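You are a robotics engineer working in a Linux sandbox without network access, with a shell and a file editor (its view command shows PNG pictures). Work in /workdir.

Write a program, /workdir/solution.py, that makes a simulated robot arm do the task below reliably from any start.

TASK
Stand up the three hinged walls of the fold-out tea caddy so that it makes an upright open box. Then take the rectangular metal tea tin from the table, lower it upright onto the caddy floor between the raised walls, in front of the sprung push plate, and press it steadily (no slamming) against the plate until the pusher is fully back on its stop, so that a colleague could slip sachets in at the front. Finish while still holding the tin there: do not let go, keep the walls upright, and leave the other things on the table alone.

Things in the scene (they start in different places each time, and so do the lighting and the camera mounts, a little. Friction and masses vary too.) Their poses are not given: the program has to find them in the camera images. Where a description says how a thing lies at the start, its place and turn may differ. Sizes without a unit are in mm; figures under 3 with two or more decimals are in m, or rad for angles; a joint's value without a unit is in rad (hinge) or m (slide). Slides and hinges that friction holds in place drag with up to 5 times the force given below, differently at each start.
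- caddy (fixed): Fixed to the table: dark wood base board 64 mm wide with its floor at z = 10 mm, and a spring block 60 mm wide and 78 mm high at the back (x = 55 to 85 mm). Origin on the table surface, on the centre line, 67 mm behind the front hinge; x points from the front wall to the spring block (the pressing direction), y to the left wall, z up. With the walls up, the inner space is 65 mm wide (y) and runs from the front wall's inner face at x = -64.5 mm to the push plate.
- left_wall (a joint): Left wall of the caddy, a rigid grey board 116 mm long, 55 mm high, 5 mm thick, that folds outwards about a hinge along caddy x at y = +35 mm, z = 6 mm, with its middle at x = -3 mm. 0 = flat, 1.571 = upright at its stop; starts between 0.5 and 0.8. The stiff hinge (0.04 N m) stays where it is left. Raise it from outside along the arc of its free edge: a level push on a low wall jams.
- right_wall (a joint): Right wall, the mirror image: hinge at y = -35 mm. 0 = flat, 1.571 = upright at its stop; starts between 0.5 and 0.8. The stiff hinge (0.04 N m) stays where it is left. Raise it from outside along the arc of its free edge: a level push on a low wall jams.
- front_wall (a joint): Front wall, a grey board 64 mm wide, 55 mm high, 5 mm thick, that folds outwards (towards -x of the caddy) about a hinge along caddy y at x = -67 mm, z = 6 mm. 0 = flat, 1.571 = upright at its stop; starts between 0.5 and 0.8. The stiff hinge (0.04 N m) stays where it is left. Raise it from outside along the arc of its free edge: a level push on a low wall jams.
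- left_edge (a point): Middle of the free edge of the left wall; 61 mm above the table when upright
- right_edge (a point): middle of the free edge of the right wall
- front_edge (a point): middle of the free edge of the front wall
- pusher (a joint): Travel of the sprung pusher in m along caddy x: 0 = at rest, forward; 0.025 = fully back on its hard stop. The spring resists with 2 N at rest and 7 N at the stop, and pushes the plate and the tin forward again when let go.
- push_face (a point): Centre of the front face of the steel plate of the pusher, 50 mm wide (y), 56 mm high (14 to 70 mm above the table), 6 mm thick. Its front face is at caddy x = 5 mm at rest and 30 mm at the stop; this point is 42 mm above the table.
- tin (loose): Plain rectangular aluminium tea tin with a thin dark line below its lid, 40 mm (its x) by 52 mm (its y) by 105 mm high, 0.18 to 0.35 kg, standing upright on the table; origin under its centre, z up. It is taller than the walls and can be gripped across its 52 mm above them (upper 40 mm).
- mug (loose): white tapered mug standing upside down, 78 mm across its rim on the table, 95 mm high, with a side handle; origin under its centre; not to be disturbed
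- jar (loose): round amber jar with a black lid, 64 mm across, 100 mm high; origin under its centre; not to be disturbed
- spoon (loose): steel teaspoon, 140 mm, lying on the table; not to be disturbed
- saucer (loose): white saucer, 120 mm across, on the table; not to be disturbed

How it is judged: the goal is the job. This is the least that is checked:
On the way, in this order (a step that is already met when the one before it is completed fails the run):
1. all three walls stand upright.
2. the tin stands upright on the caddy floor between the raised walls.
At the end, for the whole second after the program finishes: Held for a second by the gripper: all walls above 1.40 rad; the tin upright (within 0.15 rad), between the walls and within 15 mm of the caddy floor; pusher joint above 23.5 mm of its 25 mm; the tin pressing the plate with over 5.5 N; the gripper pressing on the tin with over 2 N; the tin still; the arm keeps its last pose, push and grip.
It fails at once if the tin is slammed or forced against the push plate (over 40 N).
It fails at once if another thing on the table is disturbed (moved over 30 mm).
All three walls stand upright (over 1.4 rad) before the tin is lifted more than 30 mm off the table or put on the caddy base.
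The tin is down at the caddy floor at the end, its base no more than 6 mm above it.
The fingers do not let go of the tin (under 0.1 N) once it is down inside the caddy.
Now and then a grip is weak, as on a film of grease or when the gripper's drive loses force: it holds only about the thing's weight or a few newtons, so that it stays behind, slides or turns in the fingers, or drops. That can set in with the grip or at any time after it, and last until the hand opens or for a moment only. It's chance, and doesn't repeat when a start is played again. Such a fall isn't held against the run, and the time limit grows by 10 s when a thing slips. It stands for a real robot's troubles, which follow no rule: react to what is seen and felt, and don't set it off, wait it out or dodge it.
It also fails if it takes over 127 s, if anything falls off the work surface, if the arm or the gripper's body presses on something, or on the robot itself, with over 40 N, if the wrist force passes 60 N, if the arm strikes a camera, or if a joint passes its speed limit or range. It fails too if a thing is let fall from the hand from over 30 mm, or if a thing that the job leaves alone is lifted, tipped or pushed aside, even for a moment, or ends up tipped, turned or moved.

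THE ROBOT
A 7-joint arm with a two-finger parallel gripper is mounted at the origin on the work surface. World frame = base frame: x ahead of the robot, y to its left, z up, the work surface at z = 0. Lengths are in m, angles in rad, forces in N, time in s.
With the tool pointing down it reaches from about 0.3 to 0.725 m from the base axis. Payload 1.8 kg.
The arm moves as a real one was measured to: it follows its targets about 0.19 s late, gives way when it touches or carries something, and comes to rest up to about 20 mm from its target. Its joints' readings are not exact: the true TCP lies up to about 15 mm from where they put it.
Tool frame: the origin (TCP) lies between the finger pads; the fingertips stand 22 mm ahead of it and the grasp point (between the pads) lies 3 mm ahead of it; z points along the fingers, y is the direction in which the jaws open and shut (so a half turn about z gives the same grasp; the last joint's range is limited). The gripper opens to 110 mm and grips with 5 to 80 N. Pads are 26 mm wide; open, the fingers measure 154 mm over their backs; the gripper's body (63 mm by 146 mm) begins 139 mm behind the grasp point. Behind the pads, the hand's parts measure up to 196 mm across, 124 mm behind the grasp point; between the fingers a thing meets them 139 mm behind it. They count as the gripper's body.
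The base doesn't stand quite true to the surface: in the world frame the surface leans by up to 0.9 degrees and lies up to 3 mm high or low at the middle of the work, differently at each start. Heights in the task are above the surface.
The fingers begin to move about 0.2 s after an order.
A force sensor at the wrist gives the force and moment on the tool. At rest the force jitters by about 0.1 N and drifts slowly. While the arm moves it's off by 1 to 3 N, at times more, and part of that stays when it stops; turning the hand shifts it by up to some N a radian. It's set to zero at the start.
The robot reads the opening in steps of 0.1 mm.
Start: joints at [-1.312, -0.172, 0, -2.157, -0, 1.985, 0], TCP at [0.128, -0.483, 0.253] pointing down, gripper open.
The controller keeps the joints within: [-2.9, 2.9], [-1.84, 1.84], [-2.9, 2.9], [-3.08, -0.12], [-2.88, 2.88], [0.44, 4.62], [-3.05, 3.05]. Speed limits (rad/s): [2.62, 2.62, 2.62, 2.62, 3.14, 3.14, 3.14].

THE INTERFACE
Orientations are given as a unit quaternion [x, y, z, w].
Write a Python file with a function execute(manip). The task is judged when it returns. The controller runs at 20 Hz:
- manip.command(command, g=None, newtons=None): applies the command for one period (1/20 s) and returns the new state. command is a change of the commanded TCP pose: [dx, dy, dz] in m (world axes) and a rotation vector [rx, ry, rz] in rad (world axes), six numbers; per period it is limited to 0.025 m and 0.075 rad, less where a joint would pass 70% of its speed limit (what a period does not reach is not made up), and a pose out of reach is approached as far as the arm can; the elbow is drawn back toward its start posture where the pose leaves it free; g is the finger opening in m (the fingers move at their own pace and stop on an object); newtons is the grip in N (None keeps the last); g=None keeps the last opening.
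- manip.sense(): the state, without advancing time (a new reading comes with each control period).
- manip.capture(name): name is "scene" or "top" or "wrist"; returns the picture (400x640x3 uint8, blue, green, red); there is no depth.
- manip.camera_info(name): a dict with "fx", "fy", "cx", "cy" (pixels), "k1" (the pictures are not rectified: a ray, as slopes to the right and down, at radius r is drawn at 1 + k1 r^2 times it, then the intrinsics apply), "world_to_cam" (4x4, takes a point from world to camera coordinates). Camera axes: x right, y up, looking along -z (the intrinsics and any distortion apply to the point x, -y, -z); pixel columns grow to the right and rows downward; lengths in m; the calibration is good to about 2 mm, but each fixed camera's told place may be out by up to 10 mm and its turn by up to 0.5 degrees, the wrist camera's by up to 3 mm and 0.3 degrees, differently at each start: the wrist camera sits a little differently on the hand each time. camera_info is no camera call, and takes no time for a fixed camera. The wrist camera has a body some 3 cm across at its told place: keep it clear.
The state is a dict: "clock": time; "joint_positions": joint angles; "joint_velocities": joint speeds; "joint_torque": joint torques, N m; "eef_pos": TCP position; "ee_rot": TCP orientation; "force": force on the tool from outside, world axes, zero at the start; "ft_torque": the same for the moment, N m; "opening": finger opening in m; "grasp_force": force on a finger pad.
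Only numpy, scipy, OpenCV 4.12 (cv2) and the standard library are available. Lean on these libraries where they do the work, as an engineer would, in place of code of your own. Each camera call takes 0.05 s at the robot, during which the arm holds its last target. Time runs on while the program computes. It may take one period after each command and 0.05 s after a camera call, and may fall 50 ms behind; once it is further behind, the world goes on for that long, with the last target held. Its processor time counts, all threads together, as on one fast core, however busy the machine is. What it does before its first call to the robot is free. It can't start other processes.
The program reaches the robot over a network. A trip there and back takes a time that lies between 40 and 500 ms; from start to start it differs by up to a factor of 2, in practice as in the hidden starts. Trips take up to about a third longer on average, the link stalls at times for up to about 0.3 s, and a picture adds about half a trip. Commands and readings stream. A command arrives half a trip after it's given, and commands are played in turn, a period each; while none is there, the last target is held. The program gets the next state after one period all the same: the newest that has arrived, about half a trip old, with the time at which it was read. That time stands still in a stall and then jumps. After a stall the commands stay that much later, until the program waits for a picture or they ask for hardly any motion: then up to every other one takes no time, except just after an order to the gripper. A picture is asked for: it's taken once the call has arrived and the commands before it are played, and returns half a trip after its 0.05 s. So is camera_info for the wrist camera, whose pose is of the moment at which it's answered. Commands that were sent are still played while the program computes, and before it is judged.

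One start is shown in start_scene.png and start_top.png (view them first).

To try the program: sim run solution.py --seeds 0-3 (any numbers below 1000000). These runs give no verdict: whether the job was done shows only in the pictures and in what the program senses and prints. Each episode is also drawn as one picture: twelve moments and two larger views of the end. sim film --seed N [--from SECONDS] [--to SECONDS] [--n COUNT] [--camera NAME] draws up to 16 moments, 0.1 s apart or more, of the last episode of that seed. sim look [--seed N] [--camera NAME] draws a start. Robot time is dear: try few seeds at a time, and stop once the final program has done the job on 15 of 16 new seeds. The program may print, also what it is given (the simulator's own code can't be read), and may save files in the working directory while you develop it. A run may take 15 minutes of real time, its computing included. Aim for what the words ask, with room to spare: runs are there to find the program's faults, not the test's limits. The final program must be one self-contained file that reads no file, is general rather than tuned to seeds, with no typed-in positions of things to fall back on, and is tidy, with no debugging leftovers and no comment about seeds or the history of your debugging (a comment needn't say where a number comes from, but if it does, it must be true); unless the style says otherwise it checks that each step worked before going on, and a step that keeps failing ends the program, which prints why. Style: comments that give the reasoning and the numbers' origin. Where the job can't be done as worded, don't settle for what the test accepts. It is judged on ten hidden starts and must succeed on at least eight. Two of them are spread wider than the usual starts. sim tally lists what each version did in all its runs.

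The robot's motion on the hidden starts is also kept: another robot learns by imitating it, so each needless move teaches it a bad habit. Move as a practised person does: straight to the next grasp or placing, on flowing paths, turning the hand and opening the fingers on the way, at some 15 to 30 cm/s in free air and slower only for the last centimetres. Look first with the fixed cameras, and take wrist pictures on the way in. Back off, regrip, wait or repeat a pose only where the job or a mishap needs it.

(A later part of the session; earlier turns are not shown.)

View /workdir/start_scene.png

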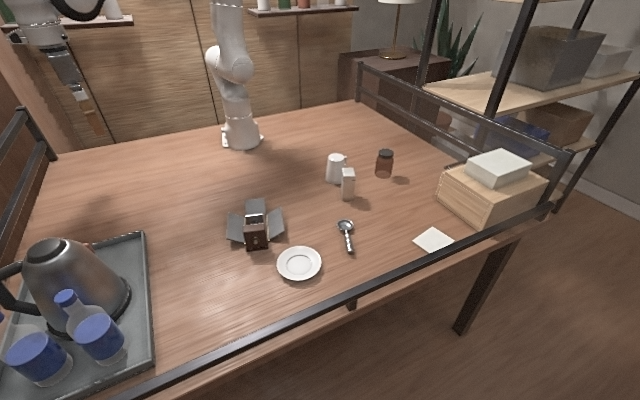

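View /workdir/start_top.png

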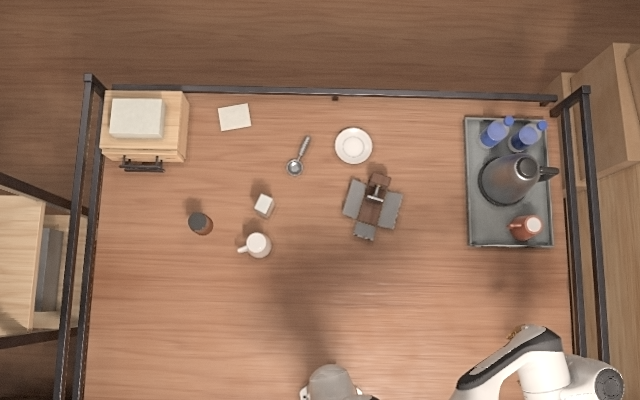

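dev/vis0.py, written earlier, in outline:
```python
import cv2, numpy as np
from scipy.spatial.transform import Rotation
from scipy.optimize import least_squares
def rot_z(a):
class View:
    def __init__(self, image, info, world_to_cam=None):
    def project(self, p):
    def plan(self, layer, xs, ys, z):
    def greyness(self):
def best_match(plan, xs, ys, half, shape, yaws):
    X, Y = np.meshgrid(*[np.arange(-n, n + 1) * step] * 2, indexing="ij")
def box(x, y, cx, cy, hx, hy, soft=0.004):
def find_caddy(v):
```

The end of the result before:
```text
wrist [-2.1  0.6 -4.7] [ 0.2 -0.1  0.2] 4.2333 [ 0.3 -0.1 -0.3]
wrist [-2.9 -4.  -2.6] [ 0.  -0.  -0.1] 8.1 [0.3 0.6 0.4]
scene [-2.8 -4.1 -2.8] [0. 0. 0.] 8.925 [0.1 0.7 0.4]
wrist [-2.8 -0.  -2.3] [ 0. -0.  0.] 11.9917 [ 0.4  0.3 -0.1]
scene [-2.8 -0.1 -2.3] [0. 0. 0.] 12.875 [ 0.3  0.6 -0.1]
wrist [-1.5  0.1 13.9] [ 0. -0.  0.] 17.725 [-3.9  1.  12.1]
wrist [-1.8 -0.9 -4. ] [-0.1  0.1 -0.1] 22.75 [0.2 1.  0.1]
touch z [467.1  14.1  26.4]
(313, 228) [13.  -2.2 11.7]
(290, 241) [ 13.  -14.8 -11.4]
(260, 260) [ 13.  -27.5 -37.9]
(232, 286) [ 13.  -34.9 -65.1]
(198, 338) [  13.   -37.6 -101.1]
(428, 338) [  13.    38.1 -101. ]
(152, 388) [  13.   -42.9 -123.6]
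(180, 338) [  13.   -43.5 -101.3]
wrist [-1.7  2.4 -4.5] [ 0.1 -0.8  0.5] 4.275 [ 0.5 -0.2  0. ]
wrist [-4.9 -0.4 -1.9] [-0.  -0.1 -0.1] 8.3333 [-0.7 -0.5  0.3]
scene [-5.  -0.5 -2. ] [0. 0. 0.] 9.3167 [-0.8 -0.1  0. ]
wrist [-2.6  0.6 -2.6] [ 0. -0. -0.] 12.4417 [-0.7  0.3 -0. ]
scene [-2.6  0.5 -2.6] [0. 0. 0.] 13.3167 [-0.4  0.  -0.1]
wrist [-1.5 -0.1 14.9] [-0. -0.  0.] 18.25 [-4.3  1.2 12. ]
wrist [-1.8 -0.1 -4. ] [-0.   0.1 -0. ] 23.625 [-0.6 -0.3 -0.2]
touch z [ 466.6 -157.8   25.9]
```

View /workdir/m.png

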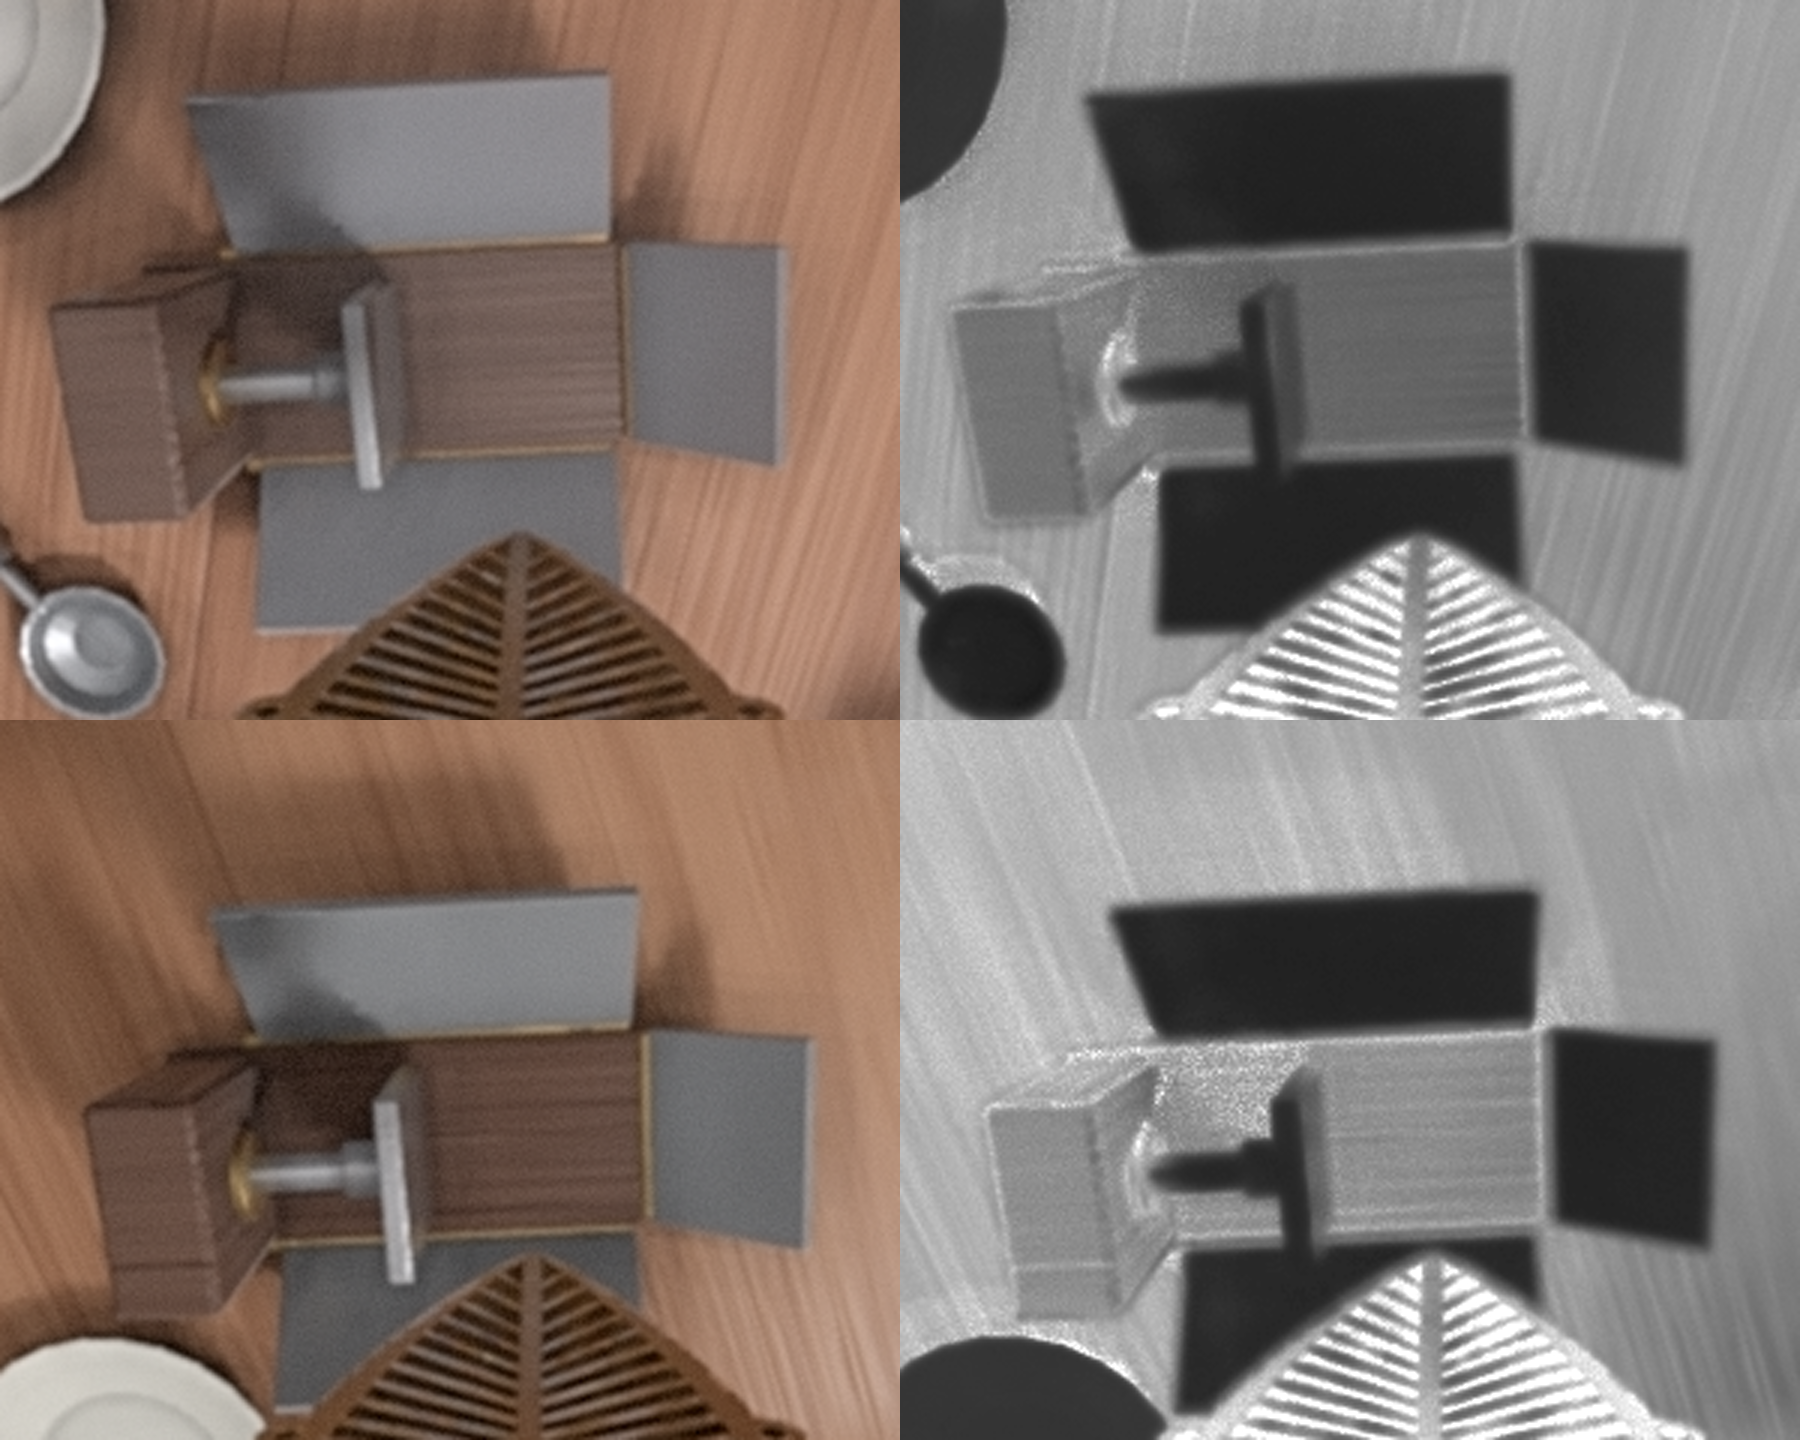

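```bash
cd /workdir; cat > dev/vis1.py <<'E'
from vis0 import *
from scipy.ndimage import map_coordinates
import itertools
def corners(xs,ys,zs): return np.array(list(itertools.product(xs,ys,zs)),float)
WALLS={"left":(np.pi/2,0.035,(-0.055,0.061)),"front":(np.pi,0.067,(-0.032,0.032)),"right":(-np.pi/2,0.035,(-0.061,0.055))}
S0=0.002
def caddy_boxes(p):
    out=[]
    for (b,h,span),a in zip(WALLS.values(),p[4:]):
        c,s=np.cos(a),np.sin(a)
        q=corners((S0,0.055),span,(-0.0025,0.0025))@np.array([[c,0,s],[0,1,0],[-s,0,c]])+[h,0,0.006]
        out.append(q@rot_z(b).T)
    out+= [corners((.005,.011),(-.025,.025),(.014,.07)),corners((.055,.085),(-.03,.03),(0.01,.078))]
    return np.array(out)@rot_z(p[3]).T+p[:3]
def fit_outline(view,model,count,guess,spread,reaches,hidden=(),dbg=None):
    b,_,r=cv2.split(view.image.astype(np.float32)); red=cv2.GaussianBlur(r-b,(0,0),0.8)
    grey=cv2.GaussianBlur(view.greyness(),(0,0),0.8)
    p=np.array(guess,float)
    for reach in reaches:
        boxes=model(p);pix=[view.project(q).astype(np.float32) for q in [*boxes,*hidden]]
        A=[];B=[];T=[];N=[];U=[]
        for k in range(count):
            mask=np.zeros(red.shape,np.uint8)
            for j,q in enumerate(pix):
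                if j!=k:
                    h=cv2.convexHull(q).round().astype(np.int32);cv2.fillConvexPoly(mask,h,1);cv2.polylines(mask,[h],True,1,5)
            hull=cv2.convexHull(pix[k],returnPoints=False).ravel()
            for i,j in zip(hull,np.roll(hull,-1)):
                d=pix[k][j]-pix[k][i];L=np.hypot(*d)
                t=np.arange(3,L-3,3)/L
                u=view.project(boxes[k][i]+t[:,None]*(boxes[k][j]-boxes[k][i]))
                ok=map_coordinates(mask,u.T[::-1],order=0,cval=1)==0
                for tt,uu in zip(t[ok],u[ok]): A.append(8*k+i);B.append(8*k+j);T.append(tt);U.append(uu);N.append([d[1]/L,-d[0]/L])
        T,N,U=np.array(T)[:,None],np.array(N),np.array(U)
        s=np.arange(-reach,reach+.1,.25)
        def along(layer,o): return map_coordinates(layer,(U[:,None]+(s+o)[:,None]*N[:,None]).T[::-1],order=1,mode='nearest').T
        sc=(along(red,1)-along(red,-1))*along(grey,-2)
        k=sc.argmax(1);good=(sc.max(1)>4)&(k>0)&(k<len(s)-1)
        F=U+s[k,None]*N
        def miss(p):
            c=model(p).reshape(-1,3);return ((view.project(c[A]*(1-T)+c[B]*T)-F)*N).sum(1)[good]
        p=least_squares(lambda p:np.r_[miss(p),(p-guess)/spread],p,x_scale=spread,loss='soft_l1',f_scale=0.5,max_nfev=12).x
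    if dbg is not None: dbg.append((F[good],miss(p)))
    return p,(abs(miss(p))<1.2).sum()/len(U)
def fingers(s):
    R=Rotation.from_quat(s['ee_rot']).as_matrix();o=s['opening']/2
    prof=[(.022,.003),(-.003,.017),(-.033,.03),(-.1,.042),(-.13,.05)]
    return [np.array([[x,sg*(o+y),z] for z,t in prof for y in(0,t) for x in(-.013,.013)])@R.T+s['eef_pos'] for sg in(-1,1)]
E
cat > dev/t1.py <<'E'
import sys;sys.path.insert(0,'dev')
from vis1 import *
import vis1,pickle,time
np.set_printoptions(precision=4,suppress=True,linewidth=200)
rows=[]
for k in(2,3):
    log,pics=pickle.load(open(f'data/p1_{k}.pkl','rb'));row=[]
    v=View(*pics[0][1:3]);_,x,y,a=find_caddy(v)
    print('table z by touch',pics[6][3]['eef_pos'][2]-.022)
    print(fit_outline(v,caddy_boxes,3,[x,y,0,a,.65,.65,.65],np.array([.02,.02,.002,.1,.2,.2,.2]),(3,2)))
    for i in(1,2):
      for S in(0,.002,.004):
        vis1.S0=S
        n,im,info,s,s2,_=pics[i];v=View(im,info);d=[];t=time.process_time()
        p,q=fit_outline(v,caddy_boxes,3,[x,y,0,a,.65,.65,.65],np.array([.02,.02,.02,.1,.2,.2,.2]),(16,8,4,3),fingers(s),d)
        print(S,p,round(q,2),d[0][1].std().round(2),round(time.process_time()-t,2))
      im=cv2.resize(im,None,fx=3,fy=3)
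      for f,e in zip(*d[0]): cv2.circle(im,tuple(np.int32(f*3+1.5)),2,(0,255,0) if abs(e)<.6 else (0,0,255),-1)
      row.append(im[150:870,420:1400])
    rows.append(np.hstack(row))
cv2.imwrite('m.png',np.vstack(rows))
E
python3 dev/t1.py
```

View /workdir/m.png

```text
table z by touch 0.004388892691940455
(array([ 0.6238,  0.0507, -0.0001,  0.2732,  0.6621,  0.8263,  0.6673]), np.float64(1.0))
0 [0.6465 0.0279 0.0051 0.2939 0.5396 0.7789 0.6225] 0.67 0.79 0.05
0.002 [0.6472 0.0264 0.0034 0.2928 0.5082 0.7518 0.6733] 0.91 0.53 0.05
0.004 [ 0.6473  0.0278 -0.0004  0.2962  0.6283  0.7059  0.6281] 0.78 0.71 0.06
0 [0.6303 0.0681 0.0373 0.2701 0.626  0.65   0.6595] 0.08 0.28 0.05
0.002 [0.6399 0.0297 0.0037 0.3035 0.507  0.4406 0.6676] 0.81 0.34 0.05
0.004 [0.6344 0.0471 0.0119 0.3029 0.5846 0.65   0.6493] 0.12 0.24 0.05
table z by touch 0.0038553663836603837
(array([ 0.6224, -0.2064, -0.0002, -0.2894,  0.8086,  0.7383,  0.7801]), np.float64(1.0))
0 [ 0.6239 -0.2212  0.0121 -0.2726  0.4261  0.8001  0.8537] 0.66 0.95 0.05
0.002 [ 0.6253 -0.2199  0.0055 -0.2676  0.6066  0.6915  0.8134] 0.89 0.56 0.04
0.004 [ 0.6263 -0.2185 -0.0003 -0.2672  0.7483  0.6038  0.7717] 0.89 0.6 0.05
0 [ 0.6217 -0.2147  0.0047 -0.255   0.8429  0.6006  0.7167] 0.77 0.97 0.05
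0.002 [ 0.6212 -0.2173  0.0047 -0.2541  0.741   0.6686  0.8148] 0.83 0.63 0.04
0.004 [ 0.6208 -0.2172  0.0013 -0.2576  0.7062  0.65    0.7903] 0.94 0.44 0.04
```

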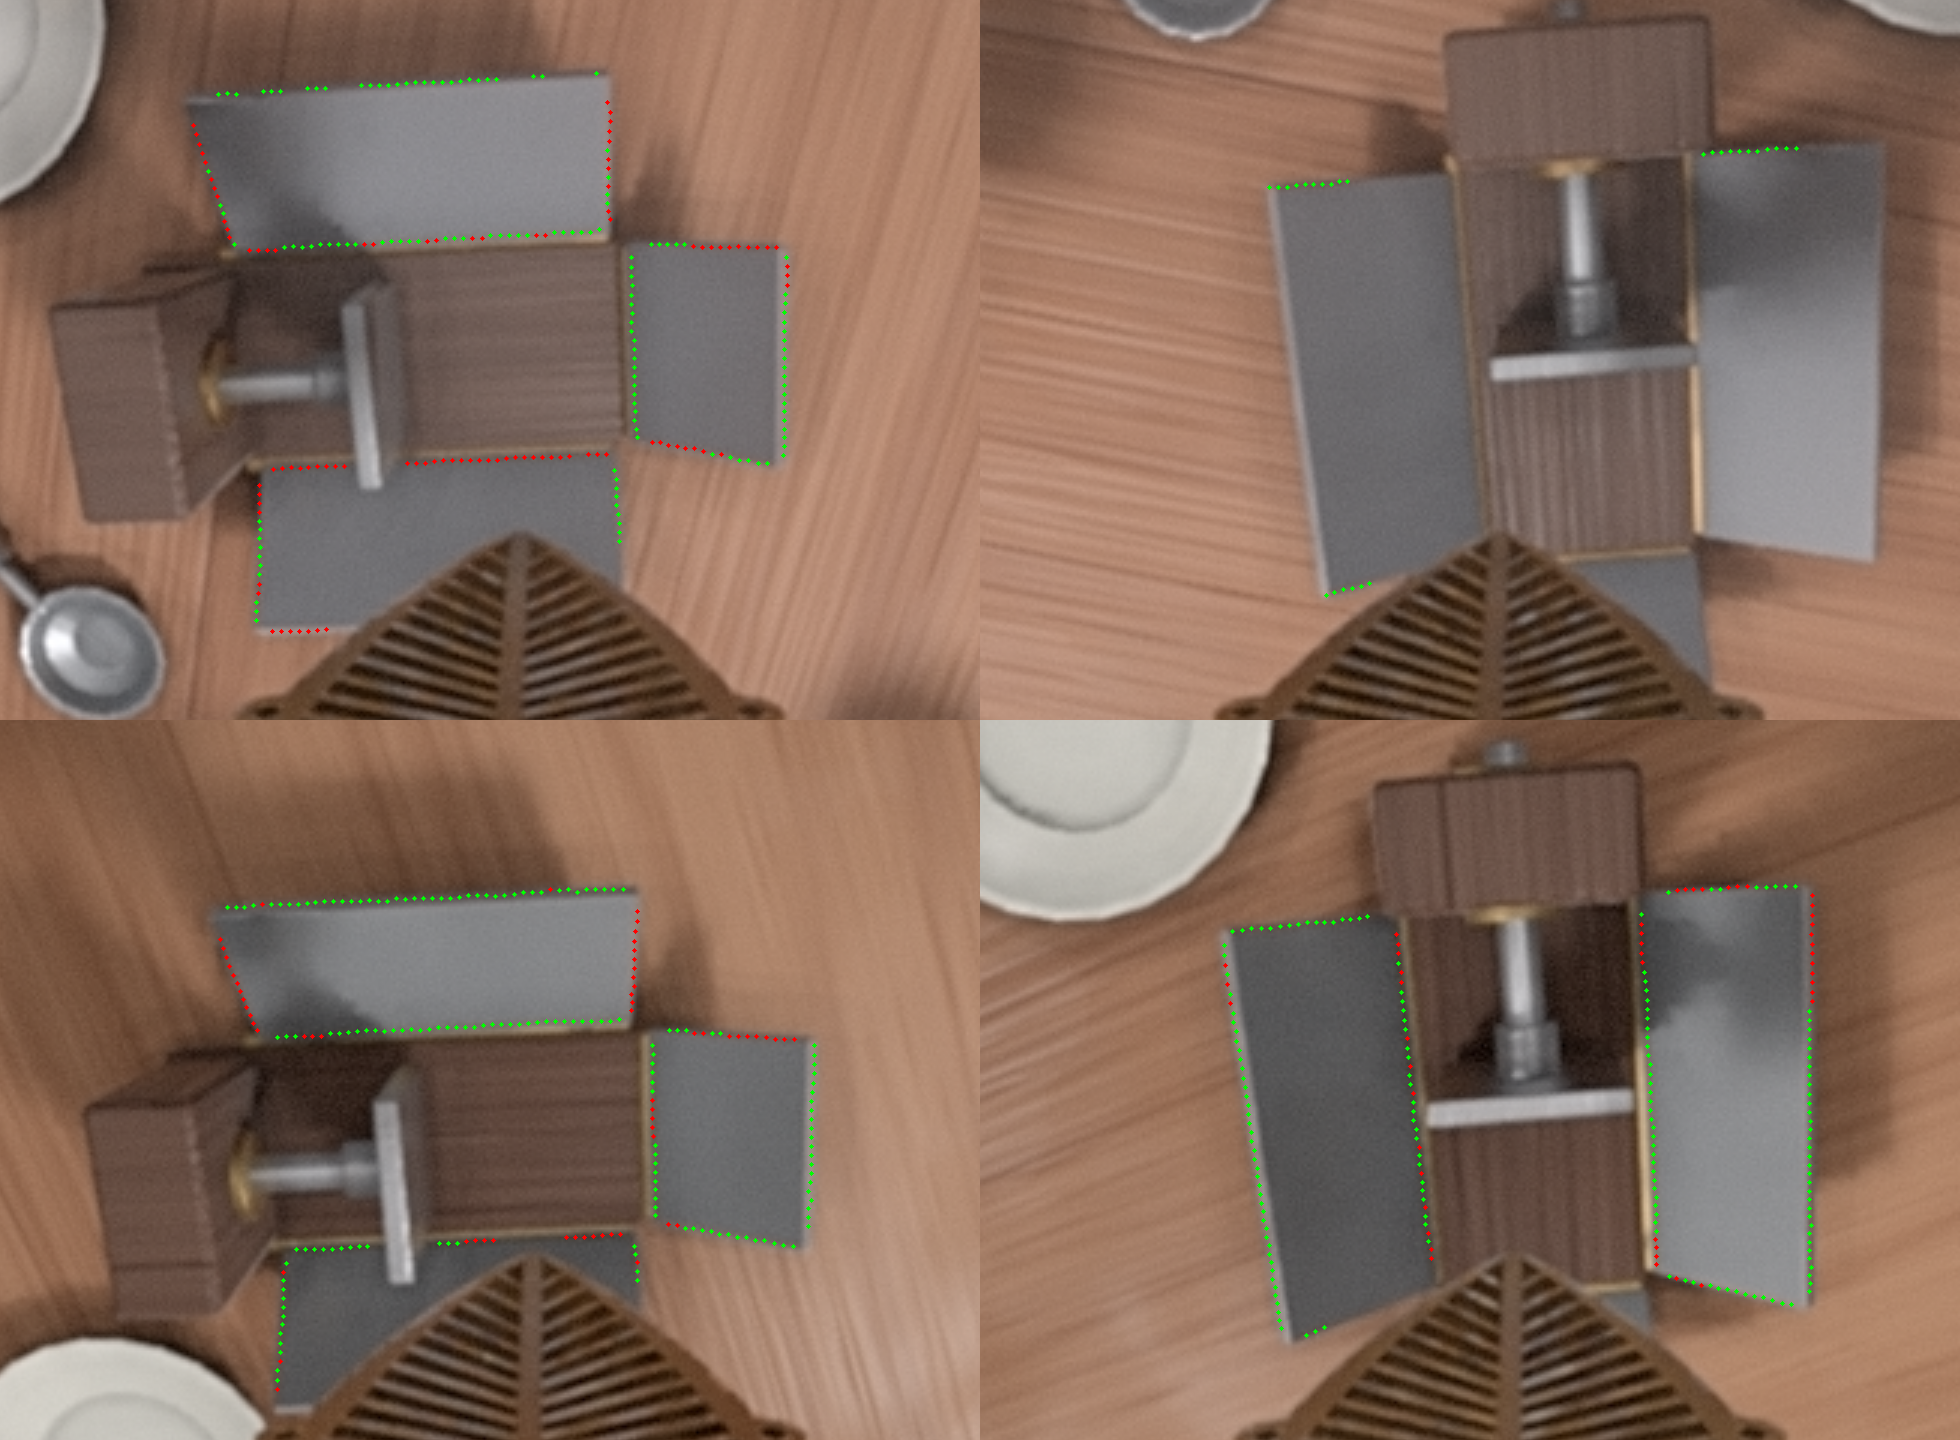

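```bash
cd /workdir; cat > solution.py <<'E'
"""Fold up the tea caddy's walls, stand the tin in it and hold it against the pusher."""
import itertools
from collections import deque

import cv2
import numpy as np
from scipy.ndimage import map_coordinates
from scipy.optimize import least_squares
from scipy.spatial.transform import Rotation

cv2.setNumThreads(1)

PERIOD = 0.05
TIP_AHEAD = 0.022
FINGER_PROFILE = [(0.0, 0.003), (0.025, 0.017), (0.055, 0.030), (0.12, 0.042), (0.15, 0.050)]
FINGER_HALF_WIDTH = 0.013

WALLS = {"left": (np.pi / 2, 0.035, (-0.055, 0.061)),
         "front": (np.pi, 0.067, (-0.032, 0.032)),
         "right": (-np.pi / 2, 0.035, (-0.061, 0.055))}
WALL_HEIGHT, WALL_HALF, HINGE_Z, FLOOR_Z = 0.055, 0.0025, 0.006, 0.010
TIN_HALF_X, TIN_HALF_Y, TIN_HEIGHT = 0.020, 0.026, 0.105
PLATE_STOP_X = 0.030
FREE_SPEED, NEAR_SPEED, TURN_SPEED = 0.28, 0.15, 1.1
GRIP_DEPTH = 0.033
GRIP_N = 45


class GiveUp(Exception):
    pass


def rot_z(angle):
    c, s = np.cos(angle), np.sin(angle)
    return np.array([[c, -s, 0], [s, c, 0], [0, 0, 1.0]])


def corners(xs, ys, zs):
    return np.array(list(itertools.product(xs, ys, zs)), float)


def to_world(frame, points):
    return np.asarray(points) @ rot_z(frame[3]).T + frame[:3]


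def to_frame(frame, points):
    return (np.asarray(points) - frame[:3]) @ rot_z(frame[3])


def attitude(pose):
    return Rotation.from_euler("ZYX", pose[3:])


def hand_to_world(pose, points):
    return attitude(pose).apply(points) + pose[:3]


def finger_points(opening):
    return [np.array([[x, side * (opening / 2 + y), z] for z, thick in FINGER_PROFILE
                      for y in (0, thick) for x in (-FINGER_HALF_WIDTH, FINGER_HALF_WIDTH)])
            for side in (-1, 1)]


def caddy_boxes(caddy):
    boxes = []
    for (bearing, hinge, span), angle in zip(WALLS.values(), caddy[4:]):
        c, s = np.cos(angle), np.sin(angle)
        board = corners((0.0025, WALL_HEIGHT), span, (-WALL_HALF, WALL_HALF))
        board = board @ np.array([[c, 0, s], [0, 1, 0], [-s, 0, c]]) + [hinge, 0, HINGE_Z]
        boxes.append(board @ rot_z(bearing).T)
    boxes.append(corners((0.005, 0.011), (-0.025, 0.025), (0.014, 0.070)))
    boxes.append(corners((0.055, 0.085), (-0.030, 0.030), (FLOOR_Z, 0.078)))
    return to_world(caddy, boxes)


def lid_box(tin):
    return to_world(tin, [corners((-TIN_HALF_X, TIN_HALF_X), (-TIN_HALF_Y, TIN_HALF_Y),
                                  (TIN_HEIGHT - 0.0005, TIN_HEIGHT))])


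def patch(x, y, half_x, half_y):
    return np.clip(0.5 + np.minimum(half_x - abs(x), half_y - abs(y)) / 0.004, 0, 1)


def caddy_pattern(x, y):
    return patch(x + 0.003, abs(y) - 0.057, 0.058, 0.022) + patch(x + 0.089, y, 0.022, 0.032)


def lid_pattern(x, y):
    return patch(x, y, TIN_HALF_X, TIN_HALF_Y)


class View:
    def __init__(self, image, lens, world_to_cam, hidden=()):
        self.image, self.lens, self.world_to_cam = image, lens, np.asarray(world_to_cam)
        self.hidden = list(hidden)
        blue, _, red = cv2.split(image.astype(np.float32))
        warmth = (red - blue) / (red + blue + 10)
        small = np.clip(warmth[::4, ::4] * 500, 40, 255).astype(np.uint8)
        wood = cv2.resize(cv2.medianBlur(small, 41), warmth.shape[::-1]) / np.float32(500)
        self.grey = np.clip(1 - warmth / wood, 0, 1)
        self.silver = self.grey * blue
        self.brown = cv2.GaussianBlur(red - blue, (0, 0), 0.8)

    def project(self, points):
        cam = points @ self.world_to_cam[:3, :3].T + self.world_to_cam[:3, 3]
        u, v = cam[..., 0] / -cam[..., 2], cam[..., 1] / cam[..., 2]
        lens = self.lens
        bend = 1 + lens["k1"] * (u * u + v * v)
        return np.stack([lens["fx"] * u * bend + lens["cx"], lens["fy"] * v * bend + lens["cy"]], -1)

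    def cover(self, solids, margin):
        mask = np.zeros(self.grey.shape, np.uint8)
        for solid in solids:
            hull = cv2.convexHull(self.project(solid).round().astype(np.int32))
            cv2.fillConvexPoly(mask, hull, 1)
            cv2.polylines(mask, [hull], True, 1, 2 * margin + 1)
        return mask

    def match(self, layer, pattern, radius, centre, reach, yaws, step):
        xs, ys = (c + np.arange(-r - radius, r + radius, step) for c, r in zip(centre, reach))
        grid = np.stack(np.broadcast_arrays(xs[:, None], ys[None], centre[2]), -1)
        plan = cv2.remap(layer, self.project(grid).astype(np.float32), None, cv2.INTER_LINEAR)
        plan += np.float32(0.015 * plan.max()) * (-1) ** np.indices(plan.shape).sum(0)
        n = int(radius / step)
        x, y = step * np.mgrid[-n:n + 1, -n:n + 1]
        found = []
        for yaw in yaws:
            c, s = np.cos(yaw), np.sin(yaw)
            template = pattern(c * x + s * y, c * y - s * x).astype(np.float32)
            _, score, _, (j, i) = cv2.minMaxLoc(cv2.matchTemplate(plan, template, cv2.TM_CCOEFF_NORMED))
            found.append((score, xs[i + n], ys[j + n], yaw))
        return max(found)

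    def outline(self, boxes, count):
        rows = []
        for k in range(count):
            covered = self.cover([*boxes[:k], *boxes[k + 1:], *self.hidden], 2)
            pixels = self.project(boxes[k]).astype(np.float32)
            hull = cv2.convexHull(pixels, returnPoints=False).ravel()
            for i, j in zip(hull, np.roll(hull, -1)):
                dx, dy = pixels[j] - pixels[i]
                length = np.hypot(dx, dy)
                share = np.arange(3, length - 3, 3) / length
                at = pixels[i] + share[:, None] * [dx, dy]
                free = map_coordinates(covered, at.T[::-1], order=0, cval=1) == 0
                rows += [(8 * k + i, 8 * k + j, t, dy / length, -dx / length) for t in share[free]]
        rows = np.array(rows).reshape(-1, 5)
        return rows[:, 0].astype(int), rows[:, 1].astype(int), rows[:, 2:3], rows[:, 3:]

    def fit(self, model, count, guess, spread, reaches):
        guess, spread = np.array(guess, float), np.array(spread)
        params = guess
        for reach in reaches:
            first, second, share, normal = self.outline(model(params), count)
            if len(share) < 8:
                return guess, 0.0

            def predicted(p):
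                points = model(p).reshape(-1, 3)
                return self.project(points[first] * (1 - share) + points[second] * share)

            steps = np.arange(-reach, reach + 0.1, 0.25)
            start = predicted(params)

            def across(layer, shift):
                at = start[:, None] + (steps + shift)[:, None] * normal[:, None]
                return map_coordinates(layer, at.T[::-1], order=1, mode="nearest").T

            edge = (across(self.brown, 1) - across(self.brown, -1)) * (across(self.grey, -2) > 0.5)
            best = edge.argmax(1)
            clear = (edge.max(1) > 4) & (best > 0) & (best < len(steps) - 1)
            seen = start + steps[best, None] * normal

            def misses(p):
                return ((predicted(p) - seen) * normal).sum(1)[clear]

            params = least_squares(lambda p: np.r_[misses(p), (p - guess) / spread], params,
                                   x_scale=spread, loss="soft_l1", f_scale=0.5, max_nfev=12).x
        return params, np.sum(abs(misses(params)) < 1.5) / len(share)


class Arm:
    SMOOTHING = np.hanning(11)[1:-1] / 5

    def __init__(self, manip):
        self.manip = manip
        self.lens = manip.camera_info("wrist")
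        self.state = manip.sense()
        self.goal = np.zeros(6)
        self.goal = self.sent = self.pose()
        self.world_to_cam0 = self.lens["world_to_cam"] @ self.hand_matrix()
        self.recent = deque([self.goal] * len(self.SMOOTHING), len(self.SMOOTHING))
        self.trail = deque([self.goal] * 24, 24)
        self.offset = np.zeros(6)
        self.opening = self.newtons = None
        self.touching = False
        self.watch = None

    def pose(self):
        tool = Rotation.from_quat(self.state["ee_rot"])
        angles = (tool * Rotation.from_rotvec([np.pi, 0, 0])).as_euler("ZYX")
        angles[0] += 2 * np.pi * np.round((self.goal[3] - angles[0]) / (2 * np.pi))
        return np.r_[self.state["eef_pos"] + tool.apply([0, 0, TIP_AHEAD]), angles]

    def hand_matrix(self):
        pose, matrix = self.pose(), np.eye(4)
        matrix[:3, :3], matrix[:3, 3] = attitude(pose).as_matrix(), pose[:3]
        return matrix

    def step(self, target):
        self.goal = target
        self.recent.append(target)
        wanted = self.SMOOTHING @ np.array(self.recent) - self.offset
        shift = hand_to_world(wanted, [0, 0, TIP_AHEAD]) - hand_to_world(self.sent, [0, 0, TIP_AHEAD])
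        turn = (attitude(wanted) * attitude(self.sent).inv()).as_rotvec()
        self.state = self.manip.command(np.r_[shift, turn], self.opening, self.newtons)
        self.sent = wanted
        self.trail.append(wanted)
        if not self.touching:
            self.learn_offset()
        if self.watch:
            self.watch()

    def learn_offset(self):
        scale = np.array([1, 1, 1, 0.2, 0.2, 0.2])
        trail = np.array(self.trail) * scale
        legs, away = np.diff(trail, axis=0), (self.pose() - self.offset) * scale - trail[:-1]
        along = np.clip((away * legs).sum(1) / ((legs * legs).sum(1) + 1e-12), 0, 1)
        away -= along[:, None] * legs
        nearest = np.linalg.norm(away, axis=1).argmin()
        speed = np.linalg.norm(legs[nearest]) / PERIOD
        gain = 0.1 / (1 + (speed / 0.1) ** 2)
        self.offset = np.clip(self.offset + gain * away[nearest] / scale, -0.025 / scale, 0.025 / scale)

    def move(self, pose, speed, until=None):
        start, change = self.goal, np.asarray(pose) - self.goal
        duration = max(np.linalg.norm(change[:3]) / speed, np.linalg.norm(change[3:]) / TURN_SPEED)
        count = max(1, round(duration / PERIOD))
        for i in range(1, count + 1):
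            self.step(start + change * i / count)
            if until and until():
                return True
        return False

    def hold(self, seconds, until=None):
        for _ in range(round(seconds / PERIOD)):
            self.step(self.goal)
            if until and until():
                return True
        return False

    def look(self):
        touching, self.touching = self.touching, True
        self.hold(0.7)
        self.touching = touching
        image = self.manip.capture("wrist")
        self.state = self.manip.sense()
        pose = self.pose()
        self.offset = pose - self.sent
        self.goal = pose
        self.recent.extend([pose] * len(self.recent))
        self.trail.extend([self.sent] * len(self.trail))
        fingers = [hand_to_world(pose, f) for f in finger_points(self.state["opening"])]
        return View(image, self.lens, self.world_to_cam0 @ np.linalg.inv(self.hand_matrix()), fingers)


class Job:
    def __init__(self, manip):
        self.manip = manip
        self.arm = Arm(manip)

    def run(self):
        self.survey()
        self.raise_walls()
        self.pick_tin()
        self.carry()
        self.lower()
        self.press()

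    def over_caddy(self, x, y, z, lean=0.0):
        return np.r_[to_world(self.caddy, [x, y, z]), self.caddy[3] - np.pi / 2, 0, lean]

    def survey(self):
        lens = self.manip.camera_info("top")
        self.top = top = View(self.manip.capture("top"), lens, lens["world_to_cam"])
        score, x, y, yaw = top.match(top.grey, caddy_pattern, 0.124, (0.55, 0, 0.022), (0.25, 0.42),
                                     np.arange(-1.2, 1.21, 0.08), 0.004)
        self.caddy, agreement = top.fit(caddy_boxes, 3, [x, y, 0, yaw, 0.65, 0.65, 0.65],
                                        [0.02, 0.02, 0.001, 0.1, 0.1, 0.1, 0.1], (3, 2))
        self.top_caddy = self.caddy
        print("top caddy", score, agreement, self.caddy)
        score, x, y, yaw = top.match(top.silver, lid_pattern, 0.05, (0.5, 0.1, TIN_HEIGHT), (0.3, 0.5),
                                     np.arange(0, np.pi, 0.13), 0.003)
        self.top_tin = np.array([x, y, 0, yaw])
        print("top tin", score, self.top_tin)

    def stroke(self, name, angle, along, lean, overshoot):
        bearing, hinge, _ = WALLS[name]
        stand_off = 0.003 if name == "front" else 0.011

        def edge(a):
            return (hinge + stand_off + WALL_HEIGHT * np.cos(a) + WALL_HALF * np.sin(a),
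                    HINGE_Z + WALL_HEIGHT * np.sin(a) - WALL_HALF * np.cos(a))

        out, high = edge(angle)
        low = max(high - 0.024, 0.010)
        path = [(out + 0.014, 0.078, FREE_SPEED), (out + 0.014, low, NEAR_SPEED), (out + 0.002, low + 0.002, 0.07)]
        for a in np.linspace(angle, np.pi / 2, 5)[1:]:
            path.append((edge(a)[0], edge(a)[1] - 0.016, 0.08))
        out, high = path[-1][:2]
        path += [(out - overshoot, high, 0.05), (out - overshoot, high, 0), (out + 0.008, high + 0.004, 0.1),
                 (out + 0.012, 0.080, NEAR_SPEED)]
        return [(self.over_caddy(*rot_z(bearing) @ [r, along, z], lean), speed) for r, z, speed in path]

    def raise_walls(self):
        arm = self.arm
        arm.opening, arm.newtons = 0.0, GRIP_N
        arm.move(self.over_caddy(-0.03, 0.055, 0.15), FREE_SPEED)
        view = arm.look()
        score, x, y, yaw = view.match(view.grey, caddy_pattern, 0.124, self.caddy[:3] + [0, 0, 0.022],
                                      (0.06, 0.06), self.caddy[3] + np.array([-0.06, 0, 0.06]), 0.003)
        self.caddy, agreement = view.fit(caddy_boxes, 3, [x, y, 0, yaw, *self.caddy[4:]],
                                         [0.01, 0.01, 0.01, 0.1, 0.1, 0.1, 0.1], (10, 5, 3))
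        print("wrist caddy", score, agreement, self.caddy)
        for name, angle, along, lean in zip(WALLS, self.caddy[4:], (0.025, 0, -0.025), (0, 0.4, 0)):
            for i, (pose, speed) in enumerate(self.stroke(name, angle, along, lean, 0.009)):
                arm.touching = i >= 3
                arm.move(pose, speed) if speed else arm.hold(0.25)
        arm.touching = False
        arm.move(self.over_caddy(-0.03, -0.04, 0.11), NEAR_SPEED)
        arm.move(self.over_caddy(-0.03, 0.07, 0.14), FREE_SPEED)
        view = arm.look()
        caddy, agreement = view.fit(caddy_boxes, 3, [*self.caddy[:4], 1.55, 1.55, 1.55],
                                    [0.003, 0.003, 0.003, 0.02, 0.2, 0.2, 0.2], (8, 4, 3))
        print("check", agreement, caddy)

    def pick_tin(self):
        arm = self.arm
        tin = np.r_[self.top_tin[:3] + self.caddy[:3] - self.top_caddy[:3], self.top_tin[3]]
        lowest = max(np.arctan2(tin[1], tin[0]) - 2.7, self.caddy[3] - np.pi)
        yaw = lowest + (tin[3] - np.pi / 2 - lowest) % np.pi
        tin[3] = yaw + np.pi / 2
        arm.opening = 0.064
        arm.move(np.r_[to_world(tin, [0, 0.02, 0.145]), yaw, 0, 0], FREE_SPEED)
        view = arm.look()
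        score, x, y, yaw = view.match(view.silver, lid_pattern, 0.05, tin[:3] + [0, 0, TIN_HEIGHT], (0.04, 0.04),
                                      tin[3] + np.arange(-0.2, 0.21, 0.1), 0.002)
        tin, agreement = view.fit(lid_box, 1, [x, y, tin[2], yaw], [0.01, 0.01, 0.003, 0.1], (6, 3))
        print("wrist tin", score, agreement, tin)
        self.tin = tin

        def at(z):
            return np.r_[to_world(tin, [0, 0, z]), tin[3] - np.pi / 2, 0, 0]

        arm.move(at(0.122), 0.1)
        arm.move(at(TIN_HEIGHT - GRIP_DEPTH), 0.08)
        arm.hold(0.35)
        arm.opening, arm.touching = 0.0, True
        arm.hold(1.5, lambda: arm.state["grasp_force"] > 10)
        print("in hand", attitude(arm.pose()).inv().apply(tin[:3] - arm.pose()[:3]), arm.state["opening"])
        self.base = attitude(arm.pose()).inv().apply(tin[:3] - arm.pose()[:3]) * [1, 0, 1]
        arm.move(at(TIN_HEIGHT - GRIP_DEPTH + 0.125), NEAR_SPEED)
        arm.touching = False

    def tin_at(self, x, z):
        pose = self.over_caddy(x, 0, z)
        pose[:3] -= attitude(pose).apply(self.base)
        return pose

    def carry(self):
        arm = self.arm
        arm.move(self.tin_at(-0.028, 0.10), FREE_SPEED)
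        arm.look()

    def lower(self):
        arm = self.arm
        free = arm.state["force"]
        arm.move(self.tin_at(-0.028, 0.07), 0.08)
        arm.move(self.tin_at(-0.028, 0.02), 0.06)
        arm.touching = True
        arm.move(self.tin_at(-0.028, -0.01), 0.015, lambda: arm.state["force"][2] - free[2] > 3)
        self.down = to_frame(self.caddy, hand_to_world(arm.pose(), self.base))
        print("down", self.down)
        self.free = free

    def press(self):
        arm = self.arm
        arm.move(self.tin_at(-0.024, self.down[2]), 0.03)
        arm.move(self.tin_at(0.022, self.down[2]), 0.03)
        arm.hold(1.2)
        print("end", to_frame(self.caddy, hand_to_world(arm.pose(), self.base)),
              (arm.state["force"] - self.free) @ rot_z(self.caddy[3]))
        arm.look()


def execute(manip):
    try:
        Job(manip).run()
    except GiveUp as reason:
        print("Stopped:", reason)
E
cat > dev/wrap.py <<'E'

import pickle as _pk, os as _os
np.set_printoptions(precision=4,suppress=True,linewidth=200)
_execute=execute
class _Spy:
    def __init__(s,m): s.m=m;s.log=[];s.pics=[];s.infos={};s.job=None
    def command(s,c,g=None,n=None):
        st=s.m.command(c,g,n);a=s.job.arm;s.log.append((a.goal.copy(),a.sent.copy(),a.offset.copy(),g,st,s.job.caddy.copy()));return st
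    def sense(s): return s.m.sense()
    def capture(s,n):
        im=s.m.capture(n);s.pics.append((n,im,s.m.sense(),len(s.log)));return im
    def camera_info(s,n):
        r=s.m.camera_info(n);s.infos[n]=(r,s.m.sense());return r
_run=Job.run
def _r(self): self.manip.job=self;_run(self)
Job.run=_r
def execute(m):
    s=_Spy(m)
    try: _execute(s)
    finally:
        t=s.job.top_caddy;f='/workdir/data/r_%d_%d.pkl'%(t[0]*1000,t[1]*1000);print(f)
        _pk.dump((s.log,s.pics,s.infos),open(f,'wb'))
E
cat > dev/go.sh <<'E'
cd /workdir; cat solution.py $2 dev/wrap.py > dev/run.py; sim run dev/run.py --seeds $1
E
sh dev/go.sh 0-1
```

```text
seed 0: ran (32.2 s, 0.07 s of it while the program computed)
  peaks (forces smoothed over 0.04 s; joint_speed as a share of its limit): {'wrist_N': 14.4, 'joint_speed': 0.58}
  printed:
    top caddy 0.7975152730941772 1.0 [ 0.6228 -0.2074 -0.     -0.2926  0.7424  0.6813  0.7485]
    top tin 0.9768944382667542 [0.591 0.189 0.    1.69 ]
    wrist caddy 0.828886866569519 1.0 [ 0.6274 -0.2206  0.0075 -0.2661  0.7399  0.6782  0.7775]
    check 0.7523364485981309 [ 0.621  -0.2174  0.0088 -0.2662  1.5594  1.665   1.5459]
    wrist tin 0.9592587351799011 1.0 [0.5895 0.1801 0.0013 1.695 ]
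    in hand [ 0.0016  0.0007 -0.0758] 0.038054
    down [-0.0287  0.0037  0.0089]
    end [0.0003 0.0075 0.0083] [-6.4949 -0.1581  1.8198]
    /workdir/data/r_622_-207.pkl
seed 1: ran (31.87 s, 0.07 s of it while the program computed)
  peaks (forces smoothed over 0.04 s; joint_speed as a share of its limit): {'wrist_N': 10.23, 'joint_speed': 0.58}
  printed:
    top caddy 0.7752985954284668 1.0 [0.6244 0.0509 0.     0.2692 0.6116 0.7688 0.6229]
    top tin 0.9659064412117004 [0.429 0.408 0.    2.21 ]
    wrist caddy 0.8307545185089111 1.0 [0.6485 0.028  0.0065 0.2946 0.5878 0.751  0.6453]
    check 0.8841201716738197 [0.6442 0.0284 0.0484 0.2947 1.7219 1.6988 1.6093]
    wrist tin 0.9337279796600342 1.0 [ 0.4444  0.391  -0.0017  2.2123]
    in hand [ 0.0008  0.001  -0.0747] 0.037948
    down [-0.0283  0.0036  0.0055]
    end [0.0003 0.0078 0.0042] [-6.951   0.6562  0.9136]
    /workdir/data/r_624_50.pkl
seed 0 drawn, picture: /workdir/pics/film_6_0.png
seed 1 drawn, picture: /workdir/pics/film_6_1.png
2 run
```

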